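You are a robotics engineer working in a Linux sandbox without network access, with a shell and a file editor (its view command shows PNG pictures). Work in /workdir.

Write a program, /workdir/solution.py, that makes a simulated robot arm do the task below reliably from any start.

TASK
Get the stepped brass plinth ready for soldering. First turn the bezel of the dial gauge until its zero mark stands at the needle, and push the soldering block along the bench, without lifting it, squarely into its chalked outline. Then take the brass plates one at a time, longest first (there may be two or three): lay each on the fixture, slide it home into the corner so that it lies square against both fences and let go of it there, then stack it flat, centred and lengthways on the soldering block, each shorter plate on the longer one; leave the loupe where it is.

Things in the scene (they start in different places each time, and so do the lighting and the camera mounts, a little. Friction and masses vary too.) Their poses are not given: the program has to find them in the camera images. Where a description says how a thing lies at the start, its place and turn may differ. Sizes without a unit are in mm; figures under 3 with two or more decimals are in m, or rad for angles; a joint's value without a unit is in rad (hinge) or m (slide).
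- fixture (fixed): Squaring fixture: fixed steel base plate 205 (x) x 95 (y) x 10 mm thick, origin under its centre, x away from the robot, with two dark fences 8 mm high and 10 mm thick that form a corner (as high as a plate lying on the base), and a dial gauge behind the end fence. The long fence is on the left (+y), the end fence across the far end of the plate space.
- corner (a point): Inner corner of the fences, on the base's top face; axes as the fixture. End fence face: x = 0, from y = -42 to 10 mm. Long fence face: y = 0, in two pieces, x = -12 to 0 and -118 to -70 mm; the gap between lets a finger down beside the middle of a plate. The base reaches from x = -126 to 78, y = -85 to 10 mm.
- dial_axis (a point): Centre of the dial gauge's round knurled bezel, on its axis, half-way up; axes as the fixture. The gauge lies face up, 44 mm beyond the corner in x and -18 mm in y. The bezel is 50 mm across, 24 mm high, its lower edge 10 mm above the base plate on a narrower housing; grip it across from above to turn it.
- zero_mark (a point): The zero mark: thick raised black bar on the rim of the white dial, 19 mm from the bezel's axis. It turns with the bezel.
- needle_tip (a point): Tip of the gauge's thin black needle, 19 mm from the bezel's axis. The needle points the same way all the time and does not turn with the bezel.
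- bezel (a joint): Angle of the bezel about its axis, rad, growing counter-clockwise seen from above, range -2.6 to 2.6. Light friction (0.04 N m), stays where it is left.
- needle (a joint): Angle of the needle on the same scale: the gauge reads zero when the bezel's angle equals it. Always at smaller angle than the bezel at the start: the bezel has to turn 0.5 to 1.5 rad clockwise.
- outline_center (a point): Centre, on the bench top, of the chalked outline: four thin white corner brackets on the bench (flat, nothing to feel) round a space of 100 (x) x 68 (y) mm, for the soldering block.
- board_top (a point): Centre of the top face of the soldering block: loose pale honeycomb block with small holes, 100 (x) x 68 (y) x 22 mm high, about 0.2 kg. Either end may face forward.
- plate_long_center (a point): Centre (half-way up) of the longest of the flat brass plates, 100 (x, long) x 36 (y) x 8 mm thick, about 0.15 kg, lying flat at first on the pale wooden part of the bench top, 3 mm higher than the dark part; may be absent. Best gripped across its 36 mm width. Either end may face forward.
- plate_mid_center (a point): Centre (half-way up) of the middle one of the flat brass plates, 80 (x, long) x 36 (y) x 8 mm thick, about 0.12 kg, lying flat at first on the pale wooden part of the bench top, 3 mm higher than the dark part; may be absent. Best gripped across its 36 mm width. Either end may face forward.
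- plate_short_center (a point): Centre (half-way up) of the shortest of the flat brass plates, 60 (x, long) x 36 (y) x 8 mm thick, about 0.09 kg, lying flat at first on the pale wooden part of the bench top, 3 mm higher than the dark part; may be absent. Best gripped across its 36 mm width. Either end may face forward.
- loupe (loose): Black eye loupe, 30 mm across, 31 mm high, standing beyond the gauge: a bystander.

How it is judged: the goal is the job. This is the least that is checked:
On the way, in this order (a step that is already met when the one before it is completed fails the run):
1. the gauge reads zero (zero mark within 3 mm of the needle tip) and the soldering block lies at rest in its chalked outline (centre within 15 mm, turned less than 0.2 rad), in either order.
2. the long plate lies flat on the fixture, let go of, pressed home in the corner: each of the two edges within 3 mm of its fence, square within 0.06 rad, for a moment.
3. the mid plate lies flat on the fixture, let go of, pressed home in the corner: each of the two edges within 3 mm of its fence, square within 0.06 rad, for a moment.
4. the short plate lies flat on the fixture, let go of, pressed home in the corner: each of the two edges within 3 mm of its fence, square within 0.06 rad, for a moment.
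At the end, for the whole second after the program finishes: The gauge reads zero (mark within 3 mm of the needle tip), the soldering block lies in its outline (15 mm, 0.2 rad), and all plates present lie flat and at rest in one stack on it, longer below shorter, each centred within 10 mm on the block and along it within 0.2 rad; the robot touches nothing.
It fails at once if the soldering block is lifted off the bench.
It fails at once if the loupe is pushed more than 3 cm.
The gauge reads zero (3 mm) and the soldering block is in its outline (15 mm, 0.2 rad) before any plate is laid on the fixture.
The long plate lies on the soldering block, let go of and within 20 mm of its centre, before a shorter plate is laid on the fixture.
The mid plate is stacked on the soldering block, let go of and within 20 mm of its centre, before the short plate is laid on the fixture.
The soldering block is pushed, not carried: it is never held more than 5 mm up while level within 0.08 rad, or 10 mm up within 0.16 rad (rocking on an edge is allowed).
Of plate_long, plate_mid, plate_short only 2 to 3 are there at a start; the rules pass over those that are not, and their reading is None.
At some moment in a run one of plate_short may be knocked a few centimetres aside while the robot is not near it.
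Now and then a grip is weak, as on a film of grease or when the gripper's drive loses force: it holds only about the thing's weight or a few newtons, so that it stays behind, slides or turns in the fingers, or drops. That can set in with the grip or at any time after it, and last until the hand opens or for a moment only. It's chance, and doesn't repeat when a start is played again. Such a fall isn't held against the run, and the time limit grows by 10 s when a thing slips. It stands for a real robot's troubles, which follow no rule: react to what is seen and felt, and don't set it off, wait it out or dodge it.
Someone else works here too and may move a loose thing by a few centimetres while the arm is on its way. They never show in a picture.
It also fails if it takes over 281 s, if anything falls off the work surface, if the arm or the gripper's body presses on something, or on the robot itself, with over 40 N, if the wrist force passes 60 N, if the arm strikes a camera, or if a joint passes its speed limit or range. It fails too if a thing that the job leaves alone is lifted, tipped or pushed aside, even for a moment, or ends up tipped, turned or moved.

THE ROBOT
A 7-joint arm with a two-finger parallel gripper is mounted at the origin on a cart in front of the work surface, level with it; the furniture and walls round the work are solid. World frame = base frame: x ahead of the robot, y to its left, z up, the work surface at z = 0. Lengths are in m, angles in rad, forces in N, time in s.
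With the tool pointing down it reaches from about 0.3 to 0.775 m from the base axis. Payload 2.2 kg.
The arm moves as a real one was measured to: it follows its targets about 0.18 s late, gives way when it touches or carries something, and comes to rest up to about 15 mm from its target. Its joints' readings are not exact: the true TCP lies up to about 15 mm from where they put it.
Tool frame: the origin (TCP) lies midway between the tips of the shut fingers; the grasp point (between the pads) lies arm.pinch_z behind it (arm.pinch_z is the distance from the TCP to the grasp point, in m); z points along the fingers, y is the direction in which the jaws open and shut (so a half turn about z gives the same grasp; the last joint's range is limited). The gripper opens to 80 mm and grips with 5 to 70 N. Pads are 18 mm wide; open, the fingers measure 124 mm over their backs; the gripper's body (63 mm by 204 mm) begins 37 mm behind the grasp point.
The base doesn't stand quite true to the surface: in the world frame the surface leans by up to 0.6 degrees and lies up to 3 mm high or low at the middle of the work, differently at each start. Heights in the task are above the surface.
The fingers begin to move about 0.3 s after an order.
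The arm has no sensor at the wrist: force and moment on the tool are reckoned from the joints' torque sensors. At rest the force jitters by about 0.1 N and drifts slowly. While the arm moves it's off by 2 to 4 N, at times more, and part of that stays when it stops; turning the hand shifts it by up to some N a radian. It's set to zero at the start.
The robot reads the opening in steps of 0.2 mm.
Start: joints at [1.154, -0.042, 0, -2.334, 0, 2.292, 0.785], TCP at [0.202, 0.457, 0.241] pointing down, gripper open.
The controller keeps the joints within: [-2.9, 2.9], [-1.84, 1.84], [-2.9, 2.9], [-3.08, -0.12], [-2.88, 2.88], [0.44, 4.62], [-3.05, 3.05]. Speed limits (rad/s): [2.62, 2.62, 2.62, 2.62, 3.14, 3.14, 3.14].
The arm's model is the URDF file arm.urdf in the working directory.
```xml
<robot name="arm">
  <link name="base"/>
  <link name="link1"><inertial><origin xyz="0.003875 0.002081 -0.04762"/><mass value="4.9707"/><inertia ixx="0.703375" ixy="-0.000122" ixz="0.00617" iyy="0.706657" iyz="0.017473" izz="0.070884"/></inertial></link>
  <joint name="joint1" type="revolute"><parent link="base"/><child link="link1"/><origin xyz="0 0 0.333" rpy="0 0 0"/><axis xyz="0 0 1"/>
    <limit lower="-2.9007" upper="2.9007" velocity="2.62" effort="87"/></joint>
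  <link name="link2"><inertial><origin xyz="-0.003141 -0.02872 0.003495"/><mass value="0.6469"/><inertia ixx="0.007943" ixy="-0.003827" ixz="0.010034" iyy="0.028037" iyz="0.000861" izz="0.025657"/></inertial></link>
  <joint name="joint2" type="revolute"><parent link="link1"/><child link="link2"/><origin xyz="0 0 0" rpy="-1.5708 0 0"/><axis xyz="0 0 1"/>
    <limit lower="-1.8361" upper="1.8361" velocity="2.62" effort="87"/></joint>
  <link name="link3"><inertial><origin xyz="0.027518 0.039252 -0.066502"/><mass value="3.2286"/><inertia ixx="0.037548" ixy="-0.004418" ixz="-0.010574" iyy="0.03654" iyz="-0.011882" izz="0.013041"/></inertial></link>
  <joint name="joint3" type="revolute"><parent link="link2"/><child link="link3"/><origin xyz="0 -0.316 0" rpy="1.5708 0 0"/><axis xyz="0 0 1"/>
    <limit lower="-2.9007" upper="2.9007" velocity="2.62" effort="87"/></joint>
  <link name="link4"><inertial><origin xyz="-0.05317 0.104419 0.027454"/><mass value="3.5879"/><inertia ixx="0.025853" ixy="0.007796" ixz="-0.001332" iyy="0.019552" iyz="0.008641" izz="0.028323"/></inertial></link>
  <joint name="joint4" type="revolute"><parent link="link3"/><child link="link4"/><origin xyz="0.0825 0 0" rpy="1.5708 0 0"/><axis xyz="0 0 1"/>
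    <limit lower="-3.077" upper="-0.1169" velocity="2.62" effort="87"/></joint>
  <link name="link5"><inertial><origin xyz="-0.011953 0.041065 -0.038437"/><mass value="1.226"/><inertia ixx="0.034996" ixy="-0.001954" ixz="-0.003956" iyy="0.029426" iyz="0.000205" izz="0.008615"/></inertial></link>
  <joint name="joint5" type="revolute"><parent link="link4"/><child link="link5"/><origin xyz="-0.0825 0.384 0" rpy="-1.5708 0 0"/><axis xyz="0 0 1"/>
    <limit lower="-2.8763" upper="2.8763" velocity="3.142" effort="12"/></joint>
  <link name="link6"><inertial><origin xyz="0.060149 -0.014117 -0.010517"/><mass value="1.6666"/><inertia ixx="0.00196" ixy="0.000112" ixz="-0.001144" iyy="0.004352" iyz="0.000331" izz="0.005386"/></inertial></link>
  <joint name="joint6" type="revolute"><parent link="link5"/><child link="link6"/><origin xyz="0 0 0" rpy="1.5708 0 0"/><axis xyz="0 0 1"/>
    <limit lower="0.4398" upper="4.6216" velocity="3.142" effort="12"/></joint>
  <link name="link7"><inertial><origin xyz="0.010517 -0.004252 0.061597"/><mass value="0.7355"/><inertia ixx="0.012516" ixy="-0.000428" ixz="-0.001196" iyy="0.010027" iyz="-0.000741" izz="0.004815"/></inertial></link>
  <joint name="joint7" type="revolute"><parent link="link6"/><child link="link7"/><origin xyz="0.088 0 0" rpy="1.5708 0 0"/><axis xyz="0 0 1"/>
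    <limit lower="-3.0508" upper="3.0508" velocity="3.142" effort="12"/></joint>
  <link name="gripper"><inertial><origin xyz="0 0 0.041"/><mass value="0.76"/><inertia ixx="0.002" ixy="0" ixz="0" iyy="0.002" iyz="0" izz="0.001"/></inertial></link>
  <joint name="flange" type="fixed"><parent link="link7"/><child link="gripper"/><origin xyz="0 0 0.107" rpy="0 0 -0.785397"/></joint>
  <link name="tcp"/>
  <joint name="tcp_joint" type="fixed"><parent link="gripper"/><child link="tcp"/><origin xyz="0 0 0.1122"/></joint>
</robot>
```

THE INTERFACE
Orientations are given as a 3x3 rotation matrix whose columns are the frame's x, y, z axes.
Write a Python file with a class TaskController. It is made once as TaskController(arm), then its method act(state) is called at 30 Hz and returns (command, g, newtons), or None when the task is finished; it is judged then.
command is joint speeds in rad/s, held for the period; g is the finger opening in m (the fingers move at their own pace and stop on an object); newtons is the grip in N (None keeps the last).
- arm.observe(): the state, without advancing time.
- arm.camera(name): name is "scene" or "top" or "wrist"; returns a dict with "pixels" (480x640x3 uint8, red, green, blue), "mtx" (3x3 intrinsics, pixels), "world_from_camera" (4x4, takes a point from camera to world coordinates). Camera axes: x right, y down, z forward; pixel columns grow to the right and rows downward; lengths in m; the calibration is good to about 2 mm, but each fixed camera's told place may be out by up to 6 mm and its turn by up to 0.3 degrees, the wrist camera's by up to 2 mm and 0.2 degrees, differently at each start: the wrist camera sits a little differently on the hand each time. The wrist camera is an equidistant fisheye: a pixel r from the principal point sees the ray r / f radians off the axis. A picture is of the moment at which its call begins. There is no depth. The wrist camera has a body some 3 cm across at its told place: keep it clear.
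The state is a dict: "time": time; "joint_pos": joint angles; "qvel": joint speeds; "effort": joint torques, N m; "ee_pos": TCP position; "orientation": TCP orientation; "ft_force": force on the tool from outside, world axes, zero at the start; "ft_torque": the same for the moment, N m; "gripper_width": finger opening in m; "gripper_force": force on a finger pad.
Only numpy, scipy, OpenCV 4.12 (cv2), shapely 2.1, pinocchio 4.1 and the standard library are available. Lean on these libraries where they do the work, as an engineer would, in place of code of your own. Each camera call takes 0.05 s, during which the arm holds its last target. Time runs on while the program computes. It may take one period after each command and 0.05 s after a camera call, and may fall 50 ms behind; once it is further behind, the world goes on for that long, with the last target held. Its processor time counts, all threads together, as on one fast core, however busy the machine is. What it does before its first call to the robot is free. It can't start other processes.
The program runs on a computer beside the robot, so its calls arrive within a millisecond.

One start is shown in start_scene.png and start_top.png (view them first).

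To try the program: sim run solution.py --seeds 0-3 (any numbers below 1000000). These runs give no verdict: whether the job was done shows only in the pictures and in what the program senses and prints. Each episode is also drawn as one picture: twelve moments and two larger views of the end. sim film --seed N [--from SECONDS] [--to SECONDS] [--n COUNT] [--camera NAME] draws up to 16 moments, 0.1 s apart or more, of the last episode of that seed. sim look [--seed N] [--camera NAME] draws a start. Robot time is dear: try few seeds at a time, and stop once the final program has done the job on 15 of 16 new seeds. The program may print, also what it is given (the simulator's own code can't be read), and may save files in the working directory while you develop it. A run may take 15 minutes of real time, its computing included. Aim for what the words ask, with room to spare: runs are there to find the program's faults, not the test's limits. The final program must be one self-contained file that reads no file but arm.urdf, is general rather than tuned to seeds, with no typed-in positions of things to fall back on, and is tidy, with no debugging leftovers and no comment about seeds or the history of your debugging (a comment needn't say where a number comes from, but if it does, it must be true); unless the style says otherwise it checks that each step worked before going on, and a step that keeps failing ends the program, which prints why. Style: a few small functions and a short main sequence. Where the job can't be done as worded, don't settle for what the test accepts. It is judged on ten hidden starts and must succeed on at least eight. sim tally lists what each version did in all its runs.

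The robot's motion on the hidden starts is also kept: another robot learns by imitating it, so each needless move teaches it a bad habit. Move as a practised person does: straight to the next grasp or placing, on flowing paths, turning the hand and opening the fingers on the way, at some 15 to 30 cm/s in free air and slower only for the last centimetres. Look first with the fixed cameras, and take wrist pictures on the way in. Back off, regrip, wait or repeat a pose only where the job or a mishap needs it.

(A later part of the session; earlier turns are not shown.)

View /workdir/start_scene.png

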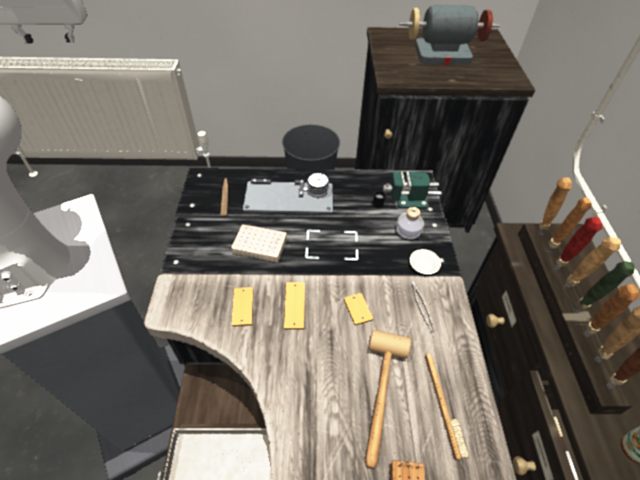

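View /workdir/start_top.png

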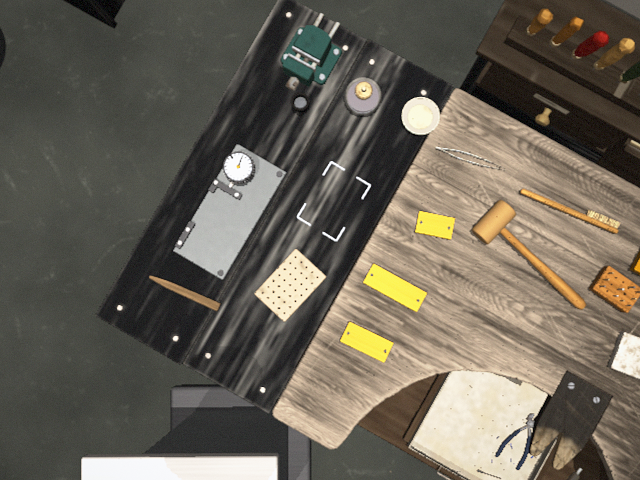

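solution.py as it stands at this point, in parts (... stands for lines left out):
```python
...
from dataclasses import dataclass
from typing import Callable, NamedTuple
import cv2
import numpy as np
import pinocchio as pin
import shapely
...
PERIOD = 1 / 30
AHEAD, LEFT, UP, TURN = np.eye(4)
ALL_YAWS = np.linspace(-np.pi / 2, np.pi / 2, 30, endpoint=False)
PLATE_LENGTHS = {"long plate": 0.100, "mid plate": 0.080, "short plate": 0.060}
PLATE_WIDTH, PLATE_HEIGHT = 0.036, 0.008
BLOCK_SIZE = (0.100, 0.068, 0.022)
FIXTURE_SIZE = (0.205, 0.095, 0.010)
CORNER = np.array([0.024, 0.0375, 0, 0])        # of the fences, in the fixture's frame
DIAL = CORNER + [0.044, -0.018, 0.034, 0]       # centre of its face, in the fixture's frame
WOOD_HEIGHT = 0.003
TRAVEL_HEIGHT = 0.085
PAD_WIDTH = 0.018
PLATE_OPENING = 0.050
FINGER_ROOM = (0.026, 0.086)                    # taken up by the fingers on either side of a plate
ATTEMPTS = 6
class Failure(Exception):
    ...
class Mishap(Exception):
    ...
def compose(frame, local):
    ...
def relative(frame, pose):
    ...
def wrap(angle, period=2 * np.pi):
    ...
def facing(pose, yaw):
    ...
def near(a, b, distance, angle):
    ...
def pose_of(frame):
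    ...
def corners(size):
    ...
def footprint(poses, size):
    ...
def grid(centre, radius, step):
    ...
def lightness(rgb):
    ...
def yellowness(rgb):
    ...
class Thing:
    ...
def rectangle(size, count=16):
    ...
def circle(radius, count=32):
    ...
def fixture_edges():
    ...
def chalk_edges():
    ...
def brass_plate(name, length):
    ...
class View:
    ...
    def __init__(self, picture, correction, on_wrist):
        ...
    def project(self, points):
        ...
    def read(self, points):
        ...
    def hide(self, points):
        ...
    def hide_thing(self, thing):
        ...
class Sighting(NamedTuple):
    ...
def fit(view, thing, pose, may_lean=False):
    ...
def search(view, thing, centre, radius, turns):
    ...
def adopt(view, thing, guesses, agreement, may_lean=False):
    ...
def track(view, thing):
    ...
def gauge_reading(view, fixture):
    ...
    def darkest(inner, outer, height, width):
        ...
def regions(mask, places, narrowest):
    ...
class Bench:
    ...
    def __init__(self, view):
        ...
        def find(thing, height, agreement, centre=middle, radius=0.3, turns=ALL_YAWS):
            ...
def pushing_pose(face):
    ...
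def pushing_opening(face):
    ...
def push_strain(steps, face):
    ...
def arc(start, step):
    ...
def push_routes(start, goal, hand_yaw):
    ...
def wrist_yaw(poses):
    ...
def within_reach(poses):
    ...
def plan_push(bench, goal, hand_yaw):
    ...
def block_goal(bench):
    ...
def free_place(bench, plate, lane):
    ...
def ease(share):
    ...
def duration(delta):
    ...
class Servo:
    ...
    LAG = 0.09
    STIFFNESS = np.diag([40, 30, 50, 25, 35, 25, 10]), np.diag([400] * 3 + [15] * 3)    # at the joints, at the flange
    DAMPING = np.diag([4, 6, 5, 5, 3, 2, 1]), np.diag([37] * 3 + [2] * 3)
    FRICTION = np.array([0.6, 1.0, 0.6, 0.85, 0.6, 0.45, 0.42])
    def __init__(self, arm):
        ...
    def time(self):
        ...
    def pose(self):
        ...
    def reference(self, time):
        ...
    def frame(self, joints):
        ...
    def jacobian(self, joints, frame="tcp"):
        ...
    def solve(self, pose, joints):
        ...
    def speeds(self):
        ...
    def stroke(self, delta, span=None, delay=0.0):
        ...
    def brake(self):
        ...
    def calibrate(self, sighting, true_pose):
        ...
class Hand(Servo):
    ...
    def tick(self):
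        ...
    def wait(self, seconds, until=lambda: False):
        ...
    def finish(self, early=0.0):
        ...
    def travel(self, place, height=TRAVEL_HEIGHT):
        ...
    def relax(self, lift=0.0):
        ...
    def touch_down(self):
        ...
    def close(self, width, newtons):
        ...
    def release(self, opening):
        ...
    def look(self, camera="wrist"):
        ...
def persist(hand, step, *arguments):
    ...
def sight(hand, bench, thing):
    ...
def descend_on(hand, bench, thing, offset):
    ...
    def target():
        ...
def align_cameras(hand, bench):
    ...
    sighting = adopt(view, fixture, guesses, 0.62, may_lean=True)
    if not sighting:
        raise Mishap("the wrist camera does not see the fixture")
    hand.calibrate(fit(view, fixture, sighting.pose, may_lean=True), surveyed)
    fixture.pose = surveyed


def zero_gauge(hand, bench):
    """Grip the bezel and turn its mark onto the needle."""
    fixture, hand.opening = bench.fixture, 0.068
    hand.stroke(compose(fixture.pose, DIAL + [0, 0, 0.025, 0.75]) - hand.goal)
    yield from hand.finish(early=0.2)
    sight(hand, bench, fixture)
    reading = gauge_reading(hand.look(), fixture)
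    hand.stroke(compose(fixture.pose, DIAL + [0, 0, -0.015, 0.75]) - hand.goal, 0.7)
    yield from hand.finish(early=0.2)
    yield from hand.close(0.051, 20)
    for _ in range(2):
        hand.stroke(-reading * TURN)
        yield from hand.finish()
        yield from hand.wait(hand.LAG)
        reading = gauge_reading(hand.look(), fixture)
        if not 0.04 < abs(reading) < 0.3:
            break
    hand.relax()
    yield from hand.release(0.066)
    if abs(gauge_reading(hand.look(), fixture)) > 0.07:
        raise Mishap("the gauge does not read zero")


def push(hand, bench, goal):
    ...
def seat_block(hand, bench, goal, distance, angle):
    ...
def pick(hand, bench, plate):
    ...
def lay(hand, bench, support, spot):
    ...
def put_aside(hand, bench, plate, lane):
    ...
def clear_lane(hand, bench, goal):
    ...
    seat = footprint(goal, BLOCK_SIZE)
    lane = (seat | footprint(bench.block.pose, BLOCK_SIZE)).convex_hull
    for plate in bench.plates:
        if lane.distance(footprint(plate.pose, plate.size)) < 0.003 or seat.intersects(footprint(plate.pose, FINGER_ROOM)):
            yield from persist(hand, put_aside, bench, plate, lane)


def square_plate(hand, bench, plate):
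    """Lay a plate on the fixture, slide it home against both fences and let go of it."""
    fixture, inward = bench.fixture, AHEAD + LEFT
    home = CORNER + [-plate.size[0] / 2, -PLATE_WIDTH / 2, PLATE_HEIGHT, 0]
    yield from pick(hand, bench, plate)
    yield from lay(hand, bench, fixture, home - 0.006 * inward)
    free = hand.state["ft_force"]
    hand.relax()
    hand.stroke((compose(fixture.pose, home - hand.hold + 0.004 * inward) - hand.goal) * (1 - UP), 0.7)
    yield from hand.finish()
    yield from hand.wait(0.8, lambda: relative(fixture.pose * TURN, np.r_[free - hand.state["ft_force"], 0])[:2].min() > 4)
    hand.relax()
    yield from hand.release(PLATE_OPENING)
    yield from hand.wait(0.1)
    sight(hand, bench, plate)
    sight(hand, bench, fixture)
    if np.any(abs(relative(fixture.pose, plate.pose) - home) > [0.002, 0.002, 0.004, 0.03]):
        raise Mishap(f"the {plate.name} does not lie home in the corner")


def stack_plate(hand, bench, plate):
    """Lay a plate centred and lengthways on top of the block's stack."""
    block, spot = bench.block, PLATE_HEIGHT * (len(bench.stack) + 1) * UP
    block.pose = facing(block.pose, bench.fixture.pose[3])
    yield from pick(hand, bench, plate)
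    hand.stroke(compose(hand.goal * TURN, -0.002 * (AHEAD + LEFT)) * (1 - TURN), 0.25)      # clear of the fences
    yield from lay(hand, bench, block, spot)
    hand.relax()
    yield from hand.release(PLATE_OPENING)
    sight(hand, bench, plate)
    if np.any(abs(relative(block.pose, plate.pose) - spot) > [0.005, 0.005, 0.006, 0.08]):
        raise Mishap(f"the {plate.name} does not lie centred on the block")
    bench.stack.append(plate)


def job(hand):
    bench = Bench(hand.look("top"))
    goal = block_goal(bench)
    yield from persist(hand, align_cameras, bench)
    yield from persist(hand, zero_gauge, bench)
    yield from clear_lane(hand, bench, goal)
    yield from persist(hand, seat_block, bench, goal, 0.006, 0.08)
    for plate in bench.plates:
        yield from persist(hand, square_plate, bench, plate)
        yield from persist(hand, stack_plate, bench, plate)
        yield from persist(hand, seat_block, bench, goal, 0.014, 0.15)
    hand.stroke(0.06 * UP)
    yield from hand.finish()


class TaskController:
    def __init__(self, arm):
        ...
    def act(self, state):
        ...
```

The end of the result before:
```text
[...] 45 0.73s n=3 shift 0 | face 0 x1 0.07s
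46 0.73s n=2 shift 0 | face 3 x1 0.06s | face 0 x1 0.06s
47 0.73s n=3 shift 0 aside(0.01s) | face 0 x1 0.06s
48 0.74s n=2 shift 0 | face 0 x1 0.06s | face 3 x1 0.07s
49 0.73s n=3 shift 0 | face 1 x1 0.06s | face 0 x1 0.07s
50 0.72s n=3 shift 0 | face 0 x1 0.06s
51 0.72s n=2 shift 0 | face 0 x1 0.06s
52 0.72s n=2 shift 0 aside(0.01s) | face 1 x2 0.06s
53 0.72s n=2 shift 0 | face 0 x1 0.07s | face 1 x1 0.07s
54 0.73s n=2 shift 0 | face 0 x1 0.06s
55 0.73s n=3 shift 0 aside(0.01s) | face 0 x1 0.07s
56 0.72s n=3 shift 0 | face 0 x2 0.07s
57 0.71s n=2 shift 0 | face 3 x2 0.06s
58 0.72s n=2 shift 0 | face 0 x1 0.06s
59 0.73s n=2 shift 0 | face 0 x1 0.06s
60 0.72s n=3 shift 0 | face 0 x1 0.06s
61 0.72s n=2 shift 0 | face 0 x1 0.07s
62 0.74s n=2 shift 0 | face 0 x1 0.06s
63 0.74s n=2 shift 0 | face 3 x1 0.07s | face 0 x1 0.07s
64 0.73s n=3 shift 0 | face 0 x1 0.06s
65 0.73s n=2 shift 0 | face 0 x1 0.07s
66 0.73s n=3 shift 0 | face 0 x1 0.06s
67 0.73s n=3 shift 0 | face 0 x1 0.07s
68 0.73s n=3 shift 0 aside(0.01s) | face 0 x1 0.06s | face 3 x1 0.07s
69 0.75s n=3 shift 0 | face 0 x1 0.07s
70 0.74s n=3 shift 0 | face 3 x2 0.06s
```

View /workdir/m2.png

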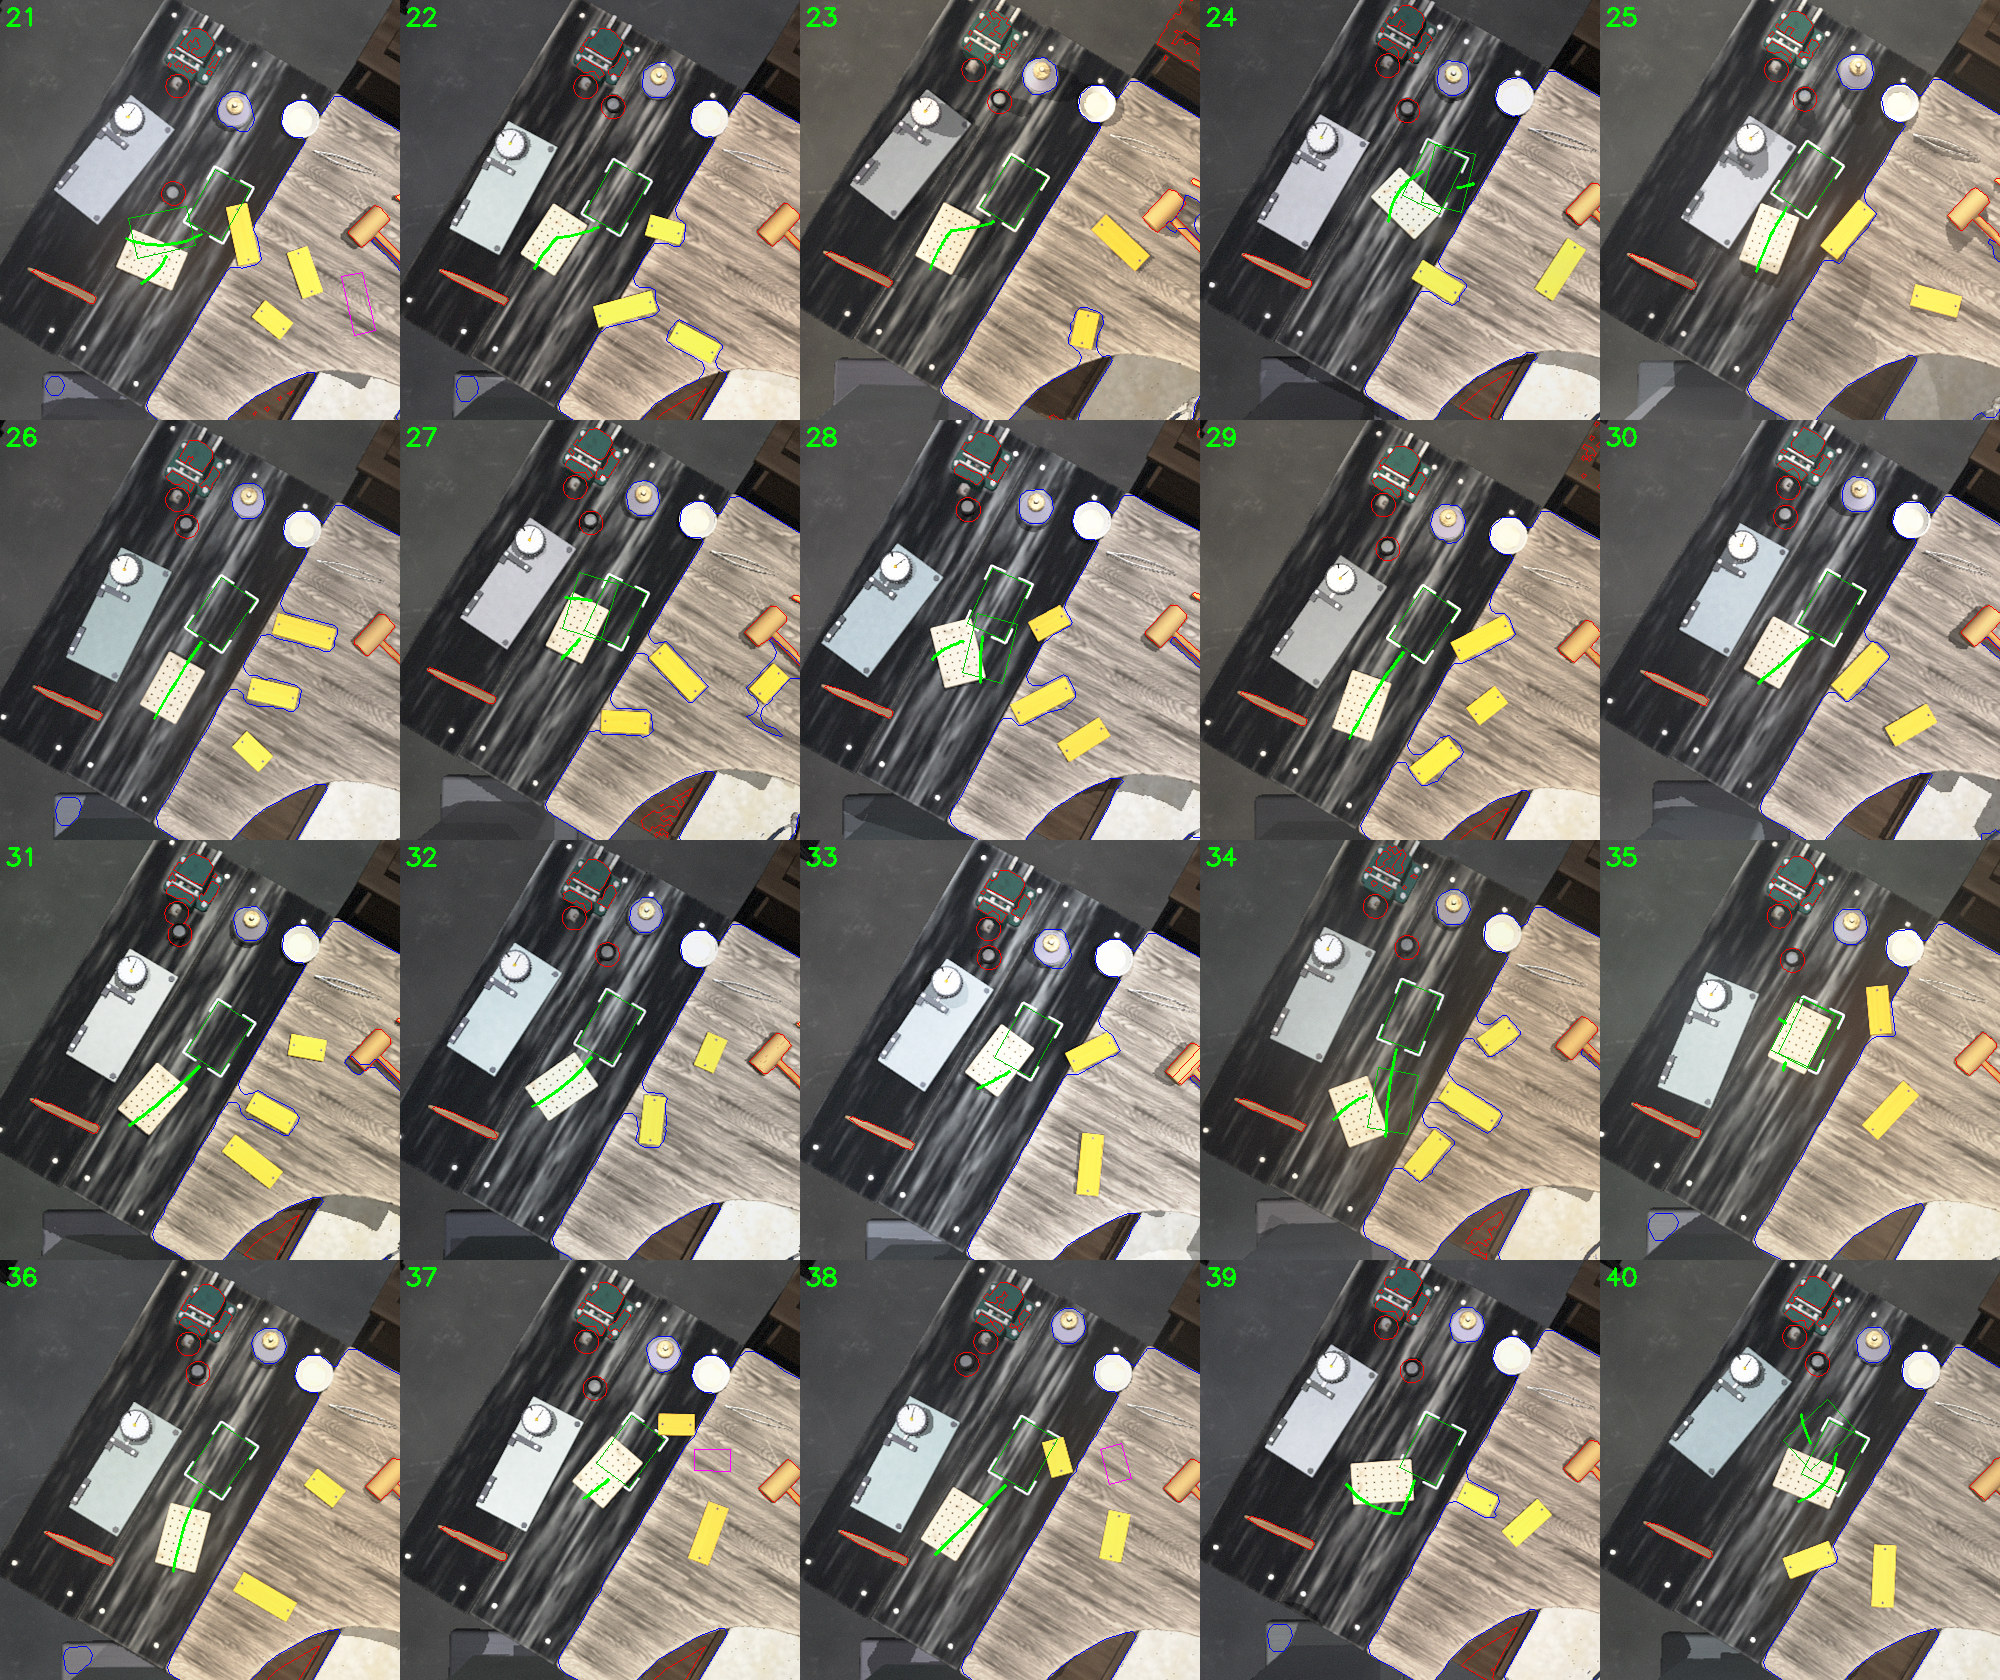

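```bash
cd /workdir && mkdir -p dev/logs && cat > dev/tail.py <<'E'

# ---- development logging
import pickle as _pk, sys as _sys, zlib as _z
np.set_printoptions(precision=1,suppress=True,linewidth=200,floatmode='fixed')
_L=dict(ticks=[],pics=[],ev=[]);_H=[]
def _ev(*a): _L['ev'].append((_H[0].time,)+a)
_adopt=adopt
def adopt(view,thing,guesses,*a,**k):
    b=thing.pose;_F.clear();r=_adopt(view,thing,guesses,*a,**k)
    s=r or max(_F,key=lambda s:(s.agreement-.6)*s.in_sight**.5)
    _ev('see',len(_L['pics'])-1,'W' if view.on_wrist else 'T',thing.name,bool(r),tuple(s),b,len(guesses));return r
_F=[];_fit=fit
def fit(*a,**k): r=_fit(*a,**k);_F.append(r);return r
_gr=gauge_reading
def gauge_reading(*a): r=_gr(*a);_ev('gauge',len(_L['pics'])-1,round(float(r),3));return r
_pp=plan_push
def plan_push(b,g,*a): r=_pp(b,g,*a);_ev('plan',r[0],r[1][0]*1e3,r[1][-1]*1e3,'goal',g*1e3);return r
def _wrapstep(n):
    f=globals()[n]
    def g(hand,bench,*a):
        _ev('>>',n,*[x.name for x in a if isinstance(x,Thing)])
        try: r=yield from f(hand,bench,*a)
        except Mishap as m: _ev('!!',str(m));raise
        finally:
            if n=='square_plate': _ev('RES home',(relative(bench.fixture.pose,a[0].pose)-CORNER-[-a[0].size[0]/2,-.018,.008,0])*1e3)
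            if n=='stack_plate': _ev('RES stack',relative(bench.block.pose,a[0].pose)*1e3)
            if n=='push': _ev('RES block',relative(facing(bench.outline.pose,bench.block.pose[3]),bench.block.pose)*1e3)
        return r
    globals()[n]=g
for _n in('zero_gauge','push','put_aside','square_plate','stack_plate'):_wrapstep(_n)
class _Arm:
    def __init__(s,a): s.a=a;s.observe=a.observe
    def camera(s,n):
        p=s.a.camera(n);_L['pics'].append((n,p,_H[0].state,_H[0].misreading.copy()));return p
_TC=TaskController
class TaskController(_TC):
    def __init__(s,arm): super().__init__(_Arm(arm));_H[:]=[s.hand];[v.clear() for v in _L.values()]
    def act(s,st):
        try: r=super().act(st)
        except Exception:
            import traceback;print(traceback.format_exc());r=None
        h=s.hand;_L['ticks'].append((st['time'],h.pose,h.reference(h.time-.09),st['ft_force'],st['gripper_width'],st['gripper_force'],h.opening,st['qvel'],None if r is None else r[0]))
        if r is None or np.linalg.norm(st['ft_force'])>40:
            if r is None: h.arm.camera('scene');h.arm.camera('wrist')
            n='%08x'%_z.crc32(_L['pics'][0][1]['mtx'].tobytes());_pk.dump(_L,open(f'dev/logs/{n}.pkl','wb'));print('LOG',n)
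        return r
E
cat > dev/run.sh <<'E'
cd /workdir; cat solution.py dev/tail.py > dev/dbg.py; sim run dev/dbg.py --seeds $1 > dev/out.txt; cat dev/out.txt
awk '/^seed [0-9]+:/{s=$2;sub(":","",s)} /LOG/{print "mv dev/logs/"$2".pkl dev/logs/s"s".pkl 2>/dev/null"}' dev/out.txt | sh
E
cat > dev/show.py <<'E'
import sys,pickle;sys.path.insert(0,'/workdir')
from solution import *
np.set_printoptions(precision=1,suppress=True,linewidth=200,floatmode='fixed')
mode=sys.argv[2] if len(sys.argv)>2 else 'ev'
for seed in sys.argv[1].split(','):
  L=pickle.load(open(f'/workdir/dev/logs/s{seed}.pkl','rb'))
  if mode in('ev','res'):
    print('== seed',seed)
    for e in L['ev']:
        if len(sys.argv)>3 and not float(sys.argv[3])<=e[0]<=float(sys.argv[4]):continue
        if e[1]=='see':
            _,_,i,c,n,ok,s,b,k=e
            if mode=='ev' or (b is not None and(not ok or s[2]<.8)):print('%.2f   #%d %s %-15s %s'%(e[0],i,c,n,'ok ' if ok else 'NO '),s[0]*1e3,'d',None if b is None else (s[0]-b)*1e3,'slope',s[1]*1e3,'%.2f %.2f n%d'%(s[2],s[3],k))
        elif mode=='ev' or e[1] not in('>>','plan'): print('%.2f'%e[0],*e[1:])
  if mode=='t':
    for t in L['ticks'][::int(sys.argv[5]) if len(sys.argv)>5 else 2]:
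        if float(sys.argv[3])<=t[0]<=float(sys.argv[4]): print('%.2f'%t[0],t[1]*1e3,'err',relative(t[2],t[1])*1e3,'F',relative(t[1]*TURN,np.r_[t[3],0])[:3],'w %.1f f %.1f o %.0f'%(t[4]*1e3,t[5],t[6]*1e3))
  if mode=='p':
    m=pin.buildModelFromUrdf('/workdir/arm.urdf');d=m.createData()
    def fk(q): pin.framesForwardKinematics(m,d,q);return d.oMf[m.getFrameId('tcp')].homogeneous.copy()
    E={'fixture':fixture_edges(),'soldering block':rectangle(BLOCK_SIZE,20),'outline':chalk_edges(),**{n:brass_plate(n,l).edges for n,l in PLATE_LENGTHS.items()}}
    ims=[]
    for i in map(int,sys.argv[3:]):
        n,p,st,dq=L['pics'][i];q=st['joint_pos'];v=View(p,fk(q+dq)@np.linalg.inv(fk(q)) if n=='wrist' else np.eye(4),n=='wrist');im=p['pixels'][...,::-1].copy()
        for e in L['ev']:
            if e[1]=='see' and e[2]==i and e[4] in E:
                for u in v.project(compose(e[6][0],E[e[4]])):cv2.circle(im,tuple(np.int32(u.round())),1,(0,255,0) if e[5] else (0,0,255),-1)
        ims.append(cv2.putText(im,'#%d %.1fs'%(i,st['time']),(5,25),0,.8,(0,255,255),2))
    while len(ims)%3:ims.append(0*im)
    cv2.imwrite('/workdir/m.png',np.vstack([np.hstack(ims[k:k+3]) for k in range(0,len(ims),3)]))
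E
sh dev/run.sh 1; python3 dev/show.py 1
```

```text
seed 1: ran (42.35 s, 0.83 s of it while the program computed)
  peaks (forces smoothed over 0.04 s; joint_speed as a share of its limit): {'wrist_N': 54.14, 'joint_speed': 0.66}; upsets: ['plate_short knocked at 39.9 s']
  printed:
    7.1 s: the gauge does not read zero
    8.3 s: lost sight of the fixture
    23.4 s: the long plate does not lie home in the corner
    26.7 s: the long plate does not lie home in the corner
    30.8 s: the long plate does not lie home in the corner
    33.8 s: the long plate does not lie home in the corner
    36.8 s: the long plate does not lie home in the corner
    40.9 s: the long plate does not lie home in the corner
    Stopped: gave up after 6 attempts: the long plate does not lie home in the corner
    LOG bd5222cc
seed 1 drawn, picture: /workdir/pics/film_3_1.png
1 run
== seed 1
0.00   #0 T fixture         ok  [ 556.9  -51.7   10.0 -388.5] d None slope [0.0 0.0] 0.99 1.00 n4
0.00   #0 T soldering block ok  [ 445.7 -168.3   22.0 -347.2] d None slope [0.0 0.0] 1.00 1.00 n4
0.00   #0 T long plate      ok  [ 420.9 -358.8   11.0  978.8] d None slope [0.0 0.0] 1.00 1.00 n4
0.00   #0 T mid plate       ok  [ 332.9 -301.1   11.0  893.8] d None slope [0.0 0.0] 1.00 1.00 n4
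0.00   #0 T short plate     ok  [ 519.7 -391.2   11.0 1202.7] d None slope [0.0 0.0] 1.00 1.00 n4
0.00   #0 T outline         ok  [ 562.4 -249.9    0.0 -637.8] d None slope [0.0 0.0] 1.00 1.00 n4
0.00   #0 T loupe or its like ok  [ 720.3 -197.9   31.0   -0.0] d None slope [0.0 0.0] 1.00 1.00 n1
0.00   #0 T loupe or its like NO  [344.3   4.5  31.0  -0.0] d None slope [0.0 0.0] 0.38 1.00 n1
0.00   #0 T loupe or its like NO  [344.3   4.5  31.0  -0.0] d None slope [0.0 0.0] 0.38 1.00 n1
3.35   #1 W fixture         ok  [ 569.1  -64.4   16.2 -374.6] d [ 12.2 -12.7   6.2  13.9] slope [ 16.7 -17.3] 0.93 1.00 n3
3.35 >> zero_gauge
3.97   #2 W fixture         ok  [ 557.9  -50.9   11.5 -393.9] d [ 0.9  0.8  1.5 -5.4] slope [0.6 0.9] 0.87 0.76 n2
3.97 gauge 3 1.143
6.53 gauge 4 -0.314
7.08 gauge 5 -0.314
7.08 !! the gauge does not read zero
7.08 >> zero_gauge
8.27   #6 W fixture         NO  [ 556.7  -54.3   11.1 -341.9] d [-1.2 -3.5 -0.3 52.0] slope [-0.4  0.4] 0.62 0.68 n2
8.27   #6 W fixture         NO  [ 556.7  -54.3   11.1 -341.9] d [-1.2 -3.5 -0.3 52.0] slope [-0.4  0.4] 0.62 0.68 n5
8.27   #7 T fixture         NO  [ 557.2  -51.7   10.0 -392.0] d [-0.7 -0.9 -1.5  1.9] slope [0.0 0.0] 0.43 1.00 n4
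8.27 !! lost sight of the fixture
8.27 >> zero_gauge
8.55   #8 W fixture         NO  [ 556.7  -54.3   11.0 -345.9] d [-1.2 -3.4 -0.4 47.9] slope [-0.3  0.6] 0.64 0.69 n2
8.55   #8 W fixture         ok  [ 557.7  -53.5   12.0 -358.6] d [-0.2 -2.6  0.5 35.3] slope [-0.0  0.7] 0.68 0.69 n5
8.55 gauge 9 -0.009
10.40 gauge 10 0.035
10.95 gauge 11 0.035
10.95 >> push
10.95 plan 0 [ 445.7 -168.3   22.0 -347.2] [ 562.4 -249.9   22.0 -637.8] goal [ 562.4 -249.9   22.0 -637.8]
12.60   #12 W soldering block ok  [ 446.1 -167.6   22.1 -350.8] d [ 0.4  0.6  0.1 -3.6] slope [-0.4 -0.3] 1.00 1.00 n2
12.92   #13 W soldering block ok  [ 446.1 -167.5   22.0 -352.2] d [ 0.1  0.1 -0.2 -1.4] slope [0.1 0.1] 1.00 0.74 n2
14.77   #14 T soldering block NO  [ 508.8 -205.5   21.1 -502.5] d [-2.6  1.1  0.0  3.2] slope [0.0 0.0] 0.62 1.00 n1
16.58   #15 T soldering block NO  [ 564.8 -252.3   22.0 -621.7] d [ 2.3 -2.3  0.0 16.1] slope [0.0 0.0] 0.50 1.00 n1
16.58   #16 W soldering block ok  [ 562.2 -245.8   22.9 -637.0] d [-0.3  4.1  0.9  0.9] slope [-0.0  0.5] 0.98 0.74 n2
16.58 RES block [-2.6  2.2 22.9  0.9]
16.58 >> square_plate long plate
18.12   #17 W long plate      ok  [ 424.5 -360.8   13.2  977.1] d [ 3.6 -2.0  2.2 -1.7] slope [-0.2 -0.7] 0.93 0.95 n2
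18.43   #18 W long plate      ok  [ 424.6 -361.0   13.1  979.3] d [ 0.0 -0.2 -0.1  2.1] slope [-0.2 -0.4] 0.92 1.00 n2
21.22   #19 W fixture         ok  [ 558.0  -50.8   11.2 -387.0] d [  0.4   2.7  -0.8 -28.5] slope [ 0.2 -0.9] 0.98 0.50 n2
21.50   #20 W fixture         ok  [ 557.9  -50.6   10.6 -388.7] d [-0.2  0.2 -0.5 -1.7] slope [-0.2 -0.4] 0.94 0.49 n2
23.42   #21 W long plate      ok  [ 538.6  -21.5   19.1 -391.2] d [-0.1  1.3  0.4 -5.3] slope [-0.1  0.1] 0.95 0.57 n2
23.42   #22 W fixture         ok  [ 558.0  -50.4   11.5 -386.9] d [0.1 0.2 0.8 1.7] slope [ 1.1 -0.3] 1.00 0.34 n2
23.42 !! the long plate does not lie home in the corner
23.42 RES home [-2.8 -0.0 -0.4 -4.2]
23.42 >> square_plate long plate
24.45   #23 W fixture         ok  [ 558.1  -50.4   11.5 -388.7] d [ 0.1  0.1  0.0 -1.8] slope [-0.2  0.1] 0.98 0.45 n2
24.73   #24 W fixture         ok  [ 557.7  -50.6   10.1 -388.5] d [-0.4 -0.3 -1.3  0.2] slope [-0.4 -0.5] 0.94 0.52 n2
26.68   #25 W long plate      ok  [ 538.5  -21.4   19.3 -392.2] d [-1.1  1.8  0.1 -5.4] slope [-0.1  0.1] 0.93 0.55 n2
26.68   #26 W fixture         ok  [ 558.0  -50.4   11.5 -386.4] d [0.3 0.2 1.3 2.1] slope [ 1.4 -0.2] 1.00 0.35 n2
26.68 !! the long plate does not lie home in the corner
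26.68 RES home [-2.9 -0.0 -0.2 -5.8]
26.68 >> square_plate long plate
27.72   #27 W fixture         ok  [ 558.1  -50.4   11.4 -388.4] d [ 0.1  0.0 -0.1 -2.0] slope [-0.2 -0.1] 0.98 0.47 n2
28.00   #28 W fixture         ok  [ 557.8  -50.6   10.1 -388.5] d [-0.3 -0.2 -1.3 -0.0] slope [-0.3 -0.4] 0.94 0.52 n2
30.75   #29 W long plate      ok  [ 538.4  -21.8   19.2 -395.3] d [ -0.6   1.1  -0.2 -10.2] slope [-0.1  0.2] 0.90 0.54 n2
30.75   #30 W fixture         ok  [ 558.0  -50.5   11.4 -385.0] d [0.2 0.1 1.4 3.4] slope [ 1.4 -0.2] 1.00 0.35 n2
30.75 !! the long plate does not lie home in the corner
30.75 RES home [ -3.0  -0.3  -0.2 -10.3]
30.75 >> square_plate long plate
31.78   #31 W fixture         ok  [ 558.1  -50.3   11.5 -389.7] d [ 0.1  0.2  0.1 -4.7] slope [-0.3 -0.1] 0.98 0.47 n2
32.07   #32 W fixture         ok  [ 557.7  -50.5   10.1 -388.2] d [-0.3 -0.2 -1.4  1.5] slope [-0.6 -0.3] 0.92 0.52 n2
33.75   #33 W long plate      ok  [ 538.4  -21.5   19.0 -393.2] d [ 0.4  1.0 -0.4 -7.4] slope [-0.1  0.3] 0.90 0.54 n2
33.75   #34 W fixture         ok  [ 558.0  -50.3   11.5 -387.2] d [0.2 0.2 1.4 1.1] slope [ 1.3 -0.3] 1.00 0.35 n2
33.75 !! the long plate does not lie home in the corner
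33.75 RES home [-3.0 -0.2 -0.5 -6.0]
33.75 >> square_plate long plate
34.78   #35 W fixture         ok  [ 558.0  -50.3   11.5 -389.6] d [ 0.0  0.1 -0.0 -2.4] slope [-0.3 -0.0] 0.98 0.47 n2
35.07   #36 W fixture         ok  [ 557.8  -50.6   10.2 -388.3] d [-0.3 -0.3 -1.3  1.3] slope [-0.3 -0.5] 0.92 0.52 n2
36.75   #37 W long plate      ok  [ 538.3  -22.0   19.0 -398.4] d [  0.4   0.9  -0.1 -12.4] slope [-0.2  0.3] 0.90 0.55 n2
36.75   #38 W fixture         ok  [ 558.0  -50.4   11.5 -385.3] d [0.2 0.2 1.3 3.0] slope [ 1.3 -0.3] 1.00 0.35 n2
36.75 !! the long plate does not lie home in the corner
36.75 RES home [ -3.0  -0.5  -0.4 -13.1]
36.75 >> square_plate long plate
37.78   #39 W fixture         ok  [ 558.1  -50.3   11.5 -389.3] d [ 0.1  0.1  0.0 -3.9] slope [-0.4 -0.1] 0.98 0.47 n2
38.07   #40 W fixture         ok  [ 557.7  -50.6   10.2 -388.2] d [-0.3 -0.2 -1.3  1.1] slope [-0.7 -0.3] 0.94 0.52 n2
40.85   #41 W long plate      ok  [ 538.2  -21.7   19.0 -394.4] d [-1.0  1.3 -0.1 -9.8] slope [-0.1  0.1] 0.90 0.54 n2
40.85   #42 W fixture         ok  [ 557.9  -50.4   11.4 -385.9] d [0.2 0.2 1.2 2.3] slope [ 1.4 -0.2] 1.00 0.36 n2
40.85 !! the long plate does not lie home in the corner
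40.85 RES home [-3.1 -0.3 -0.4 -8.5]
```

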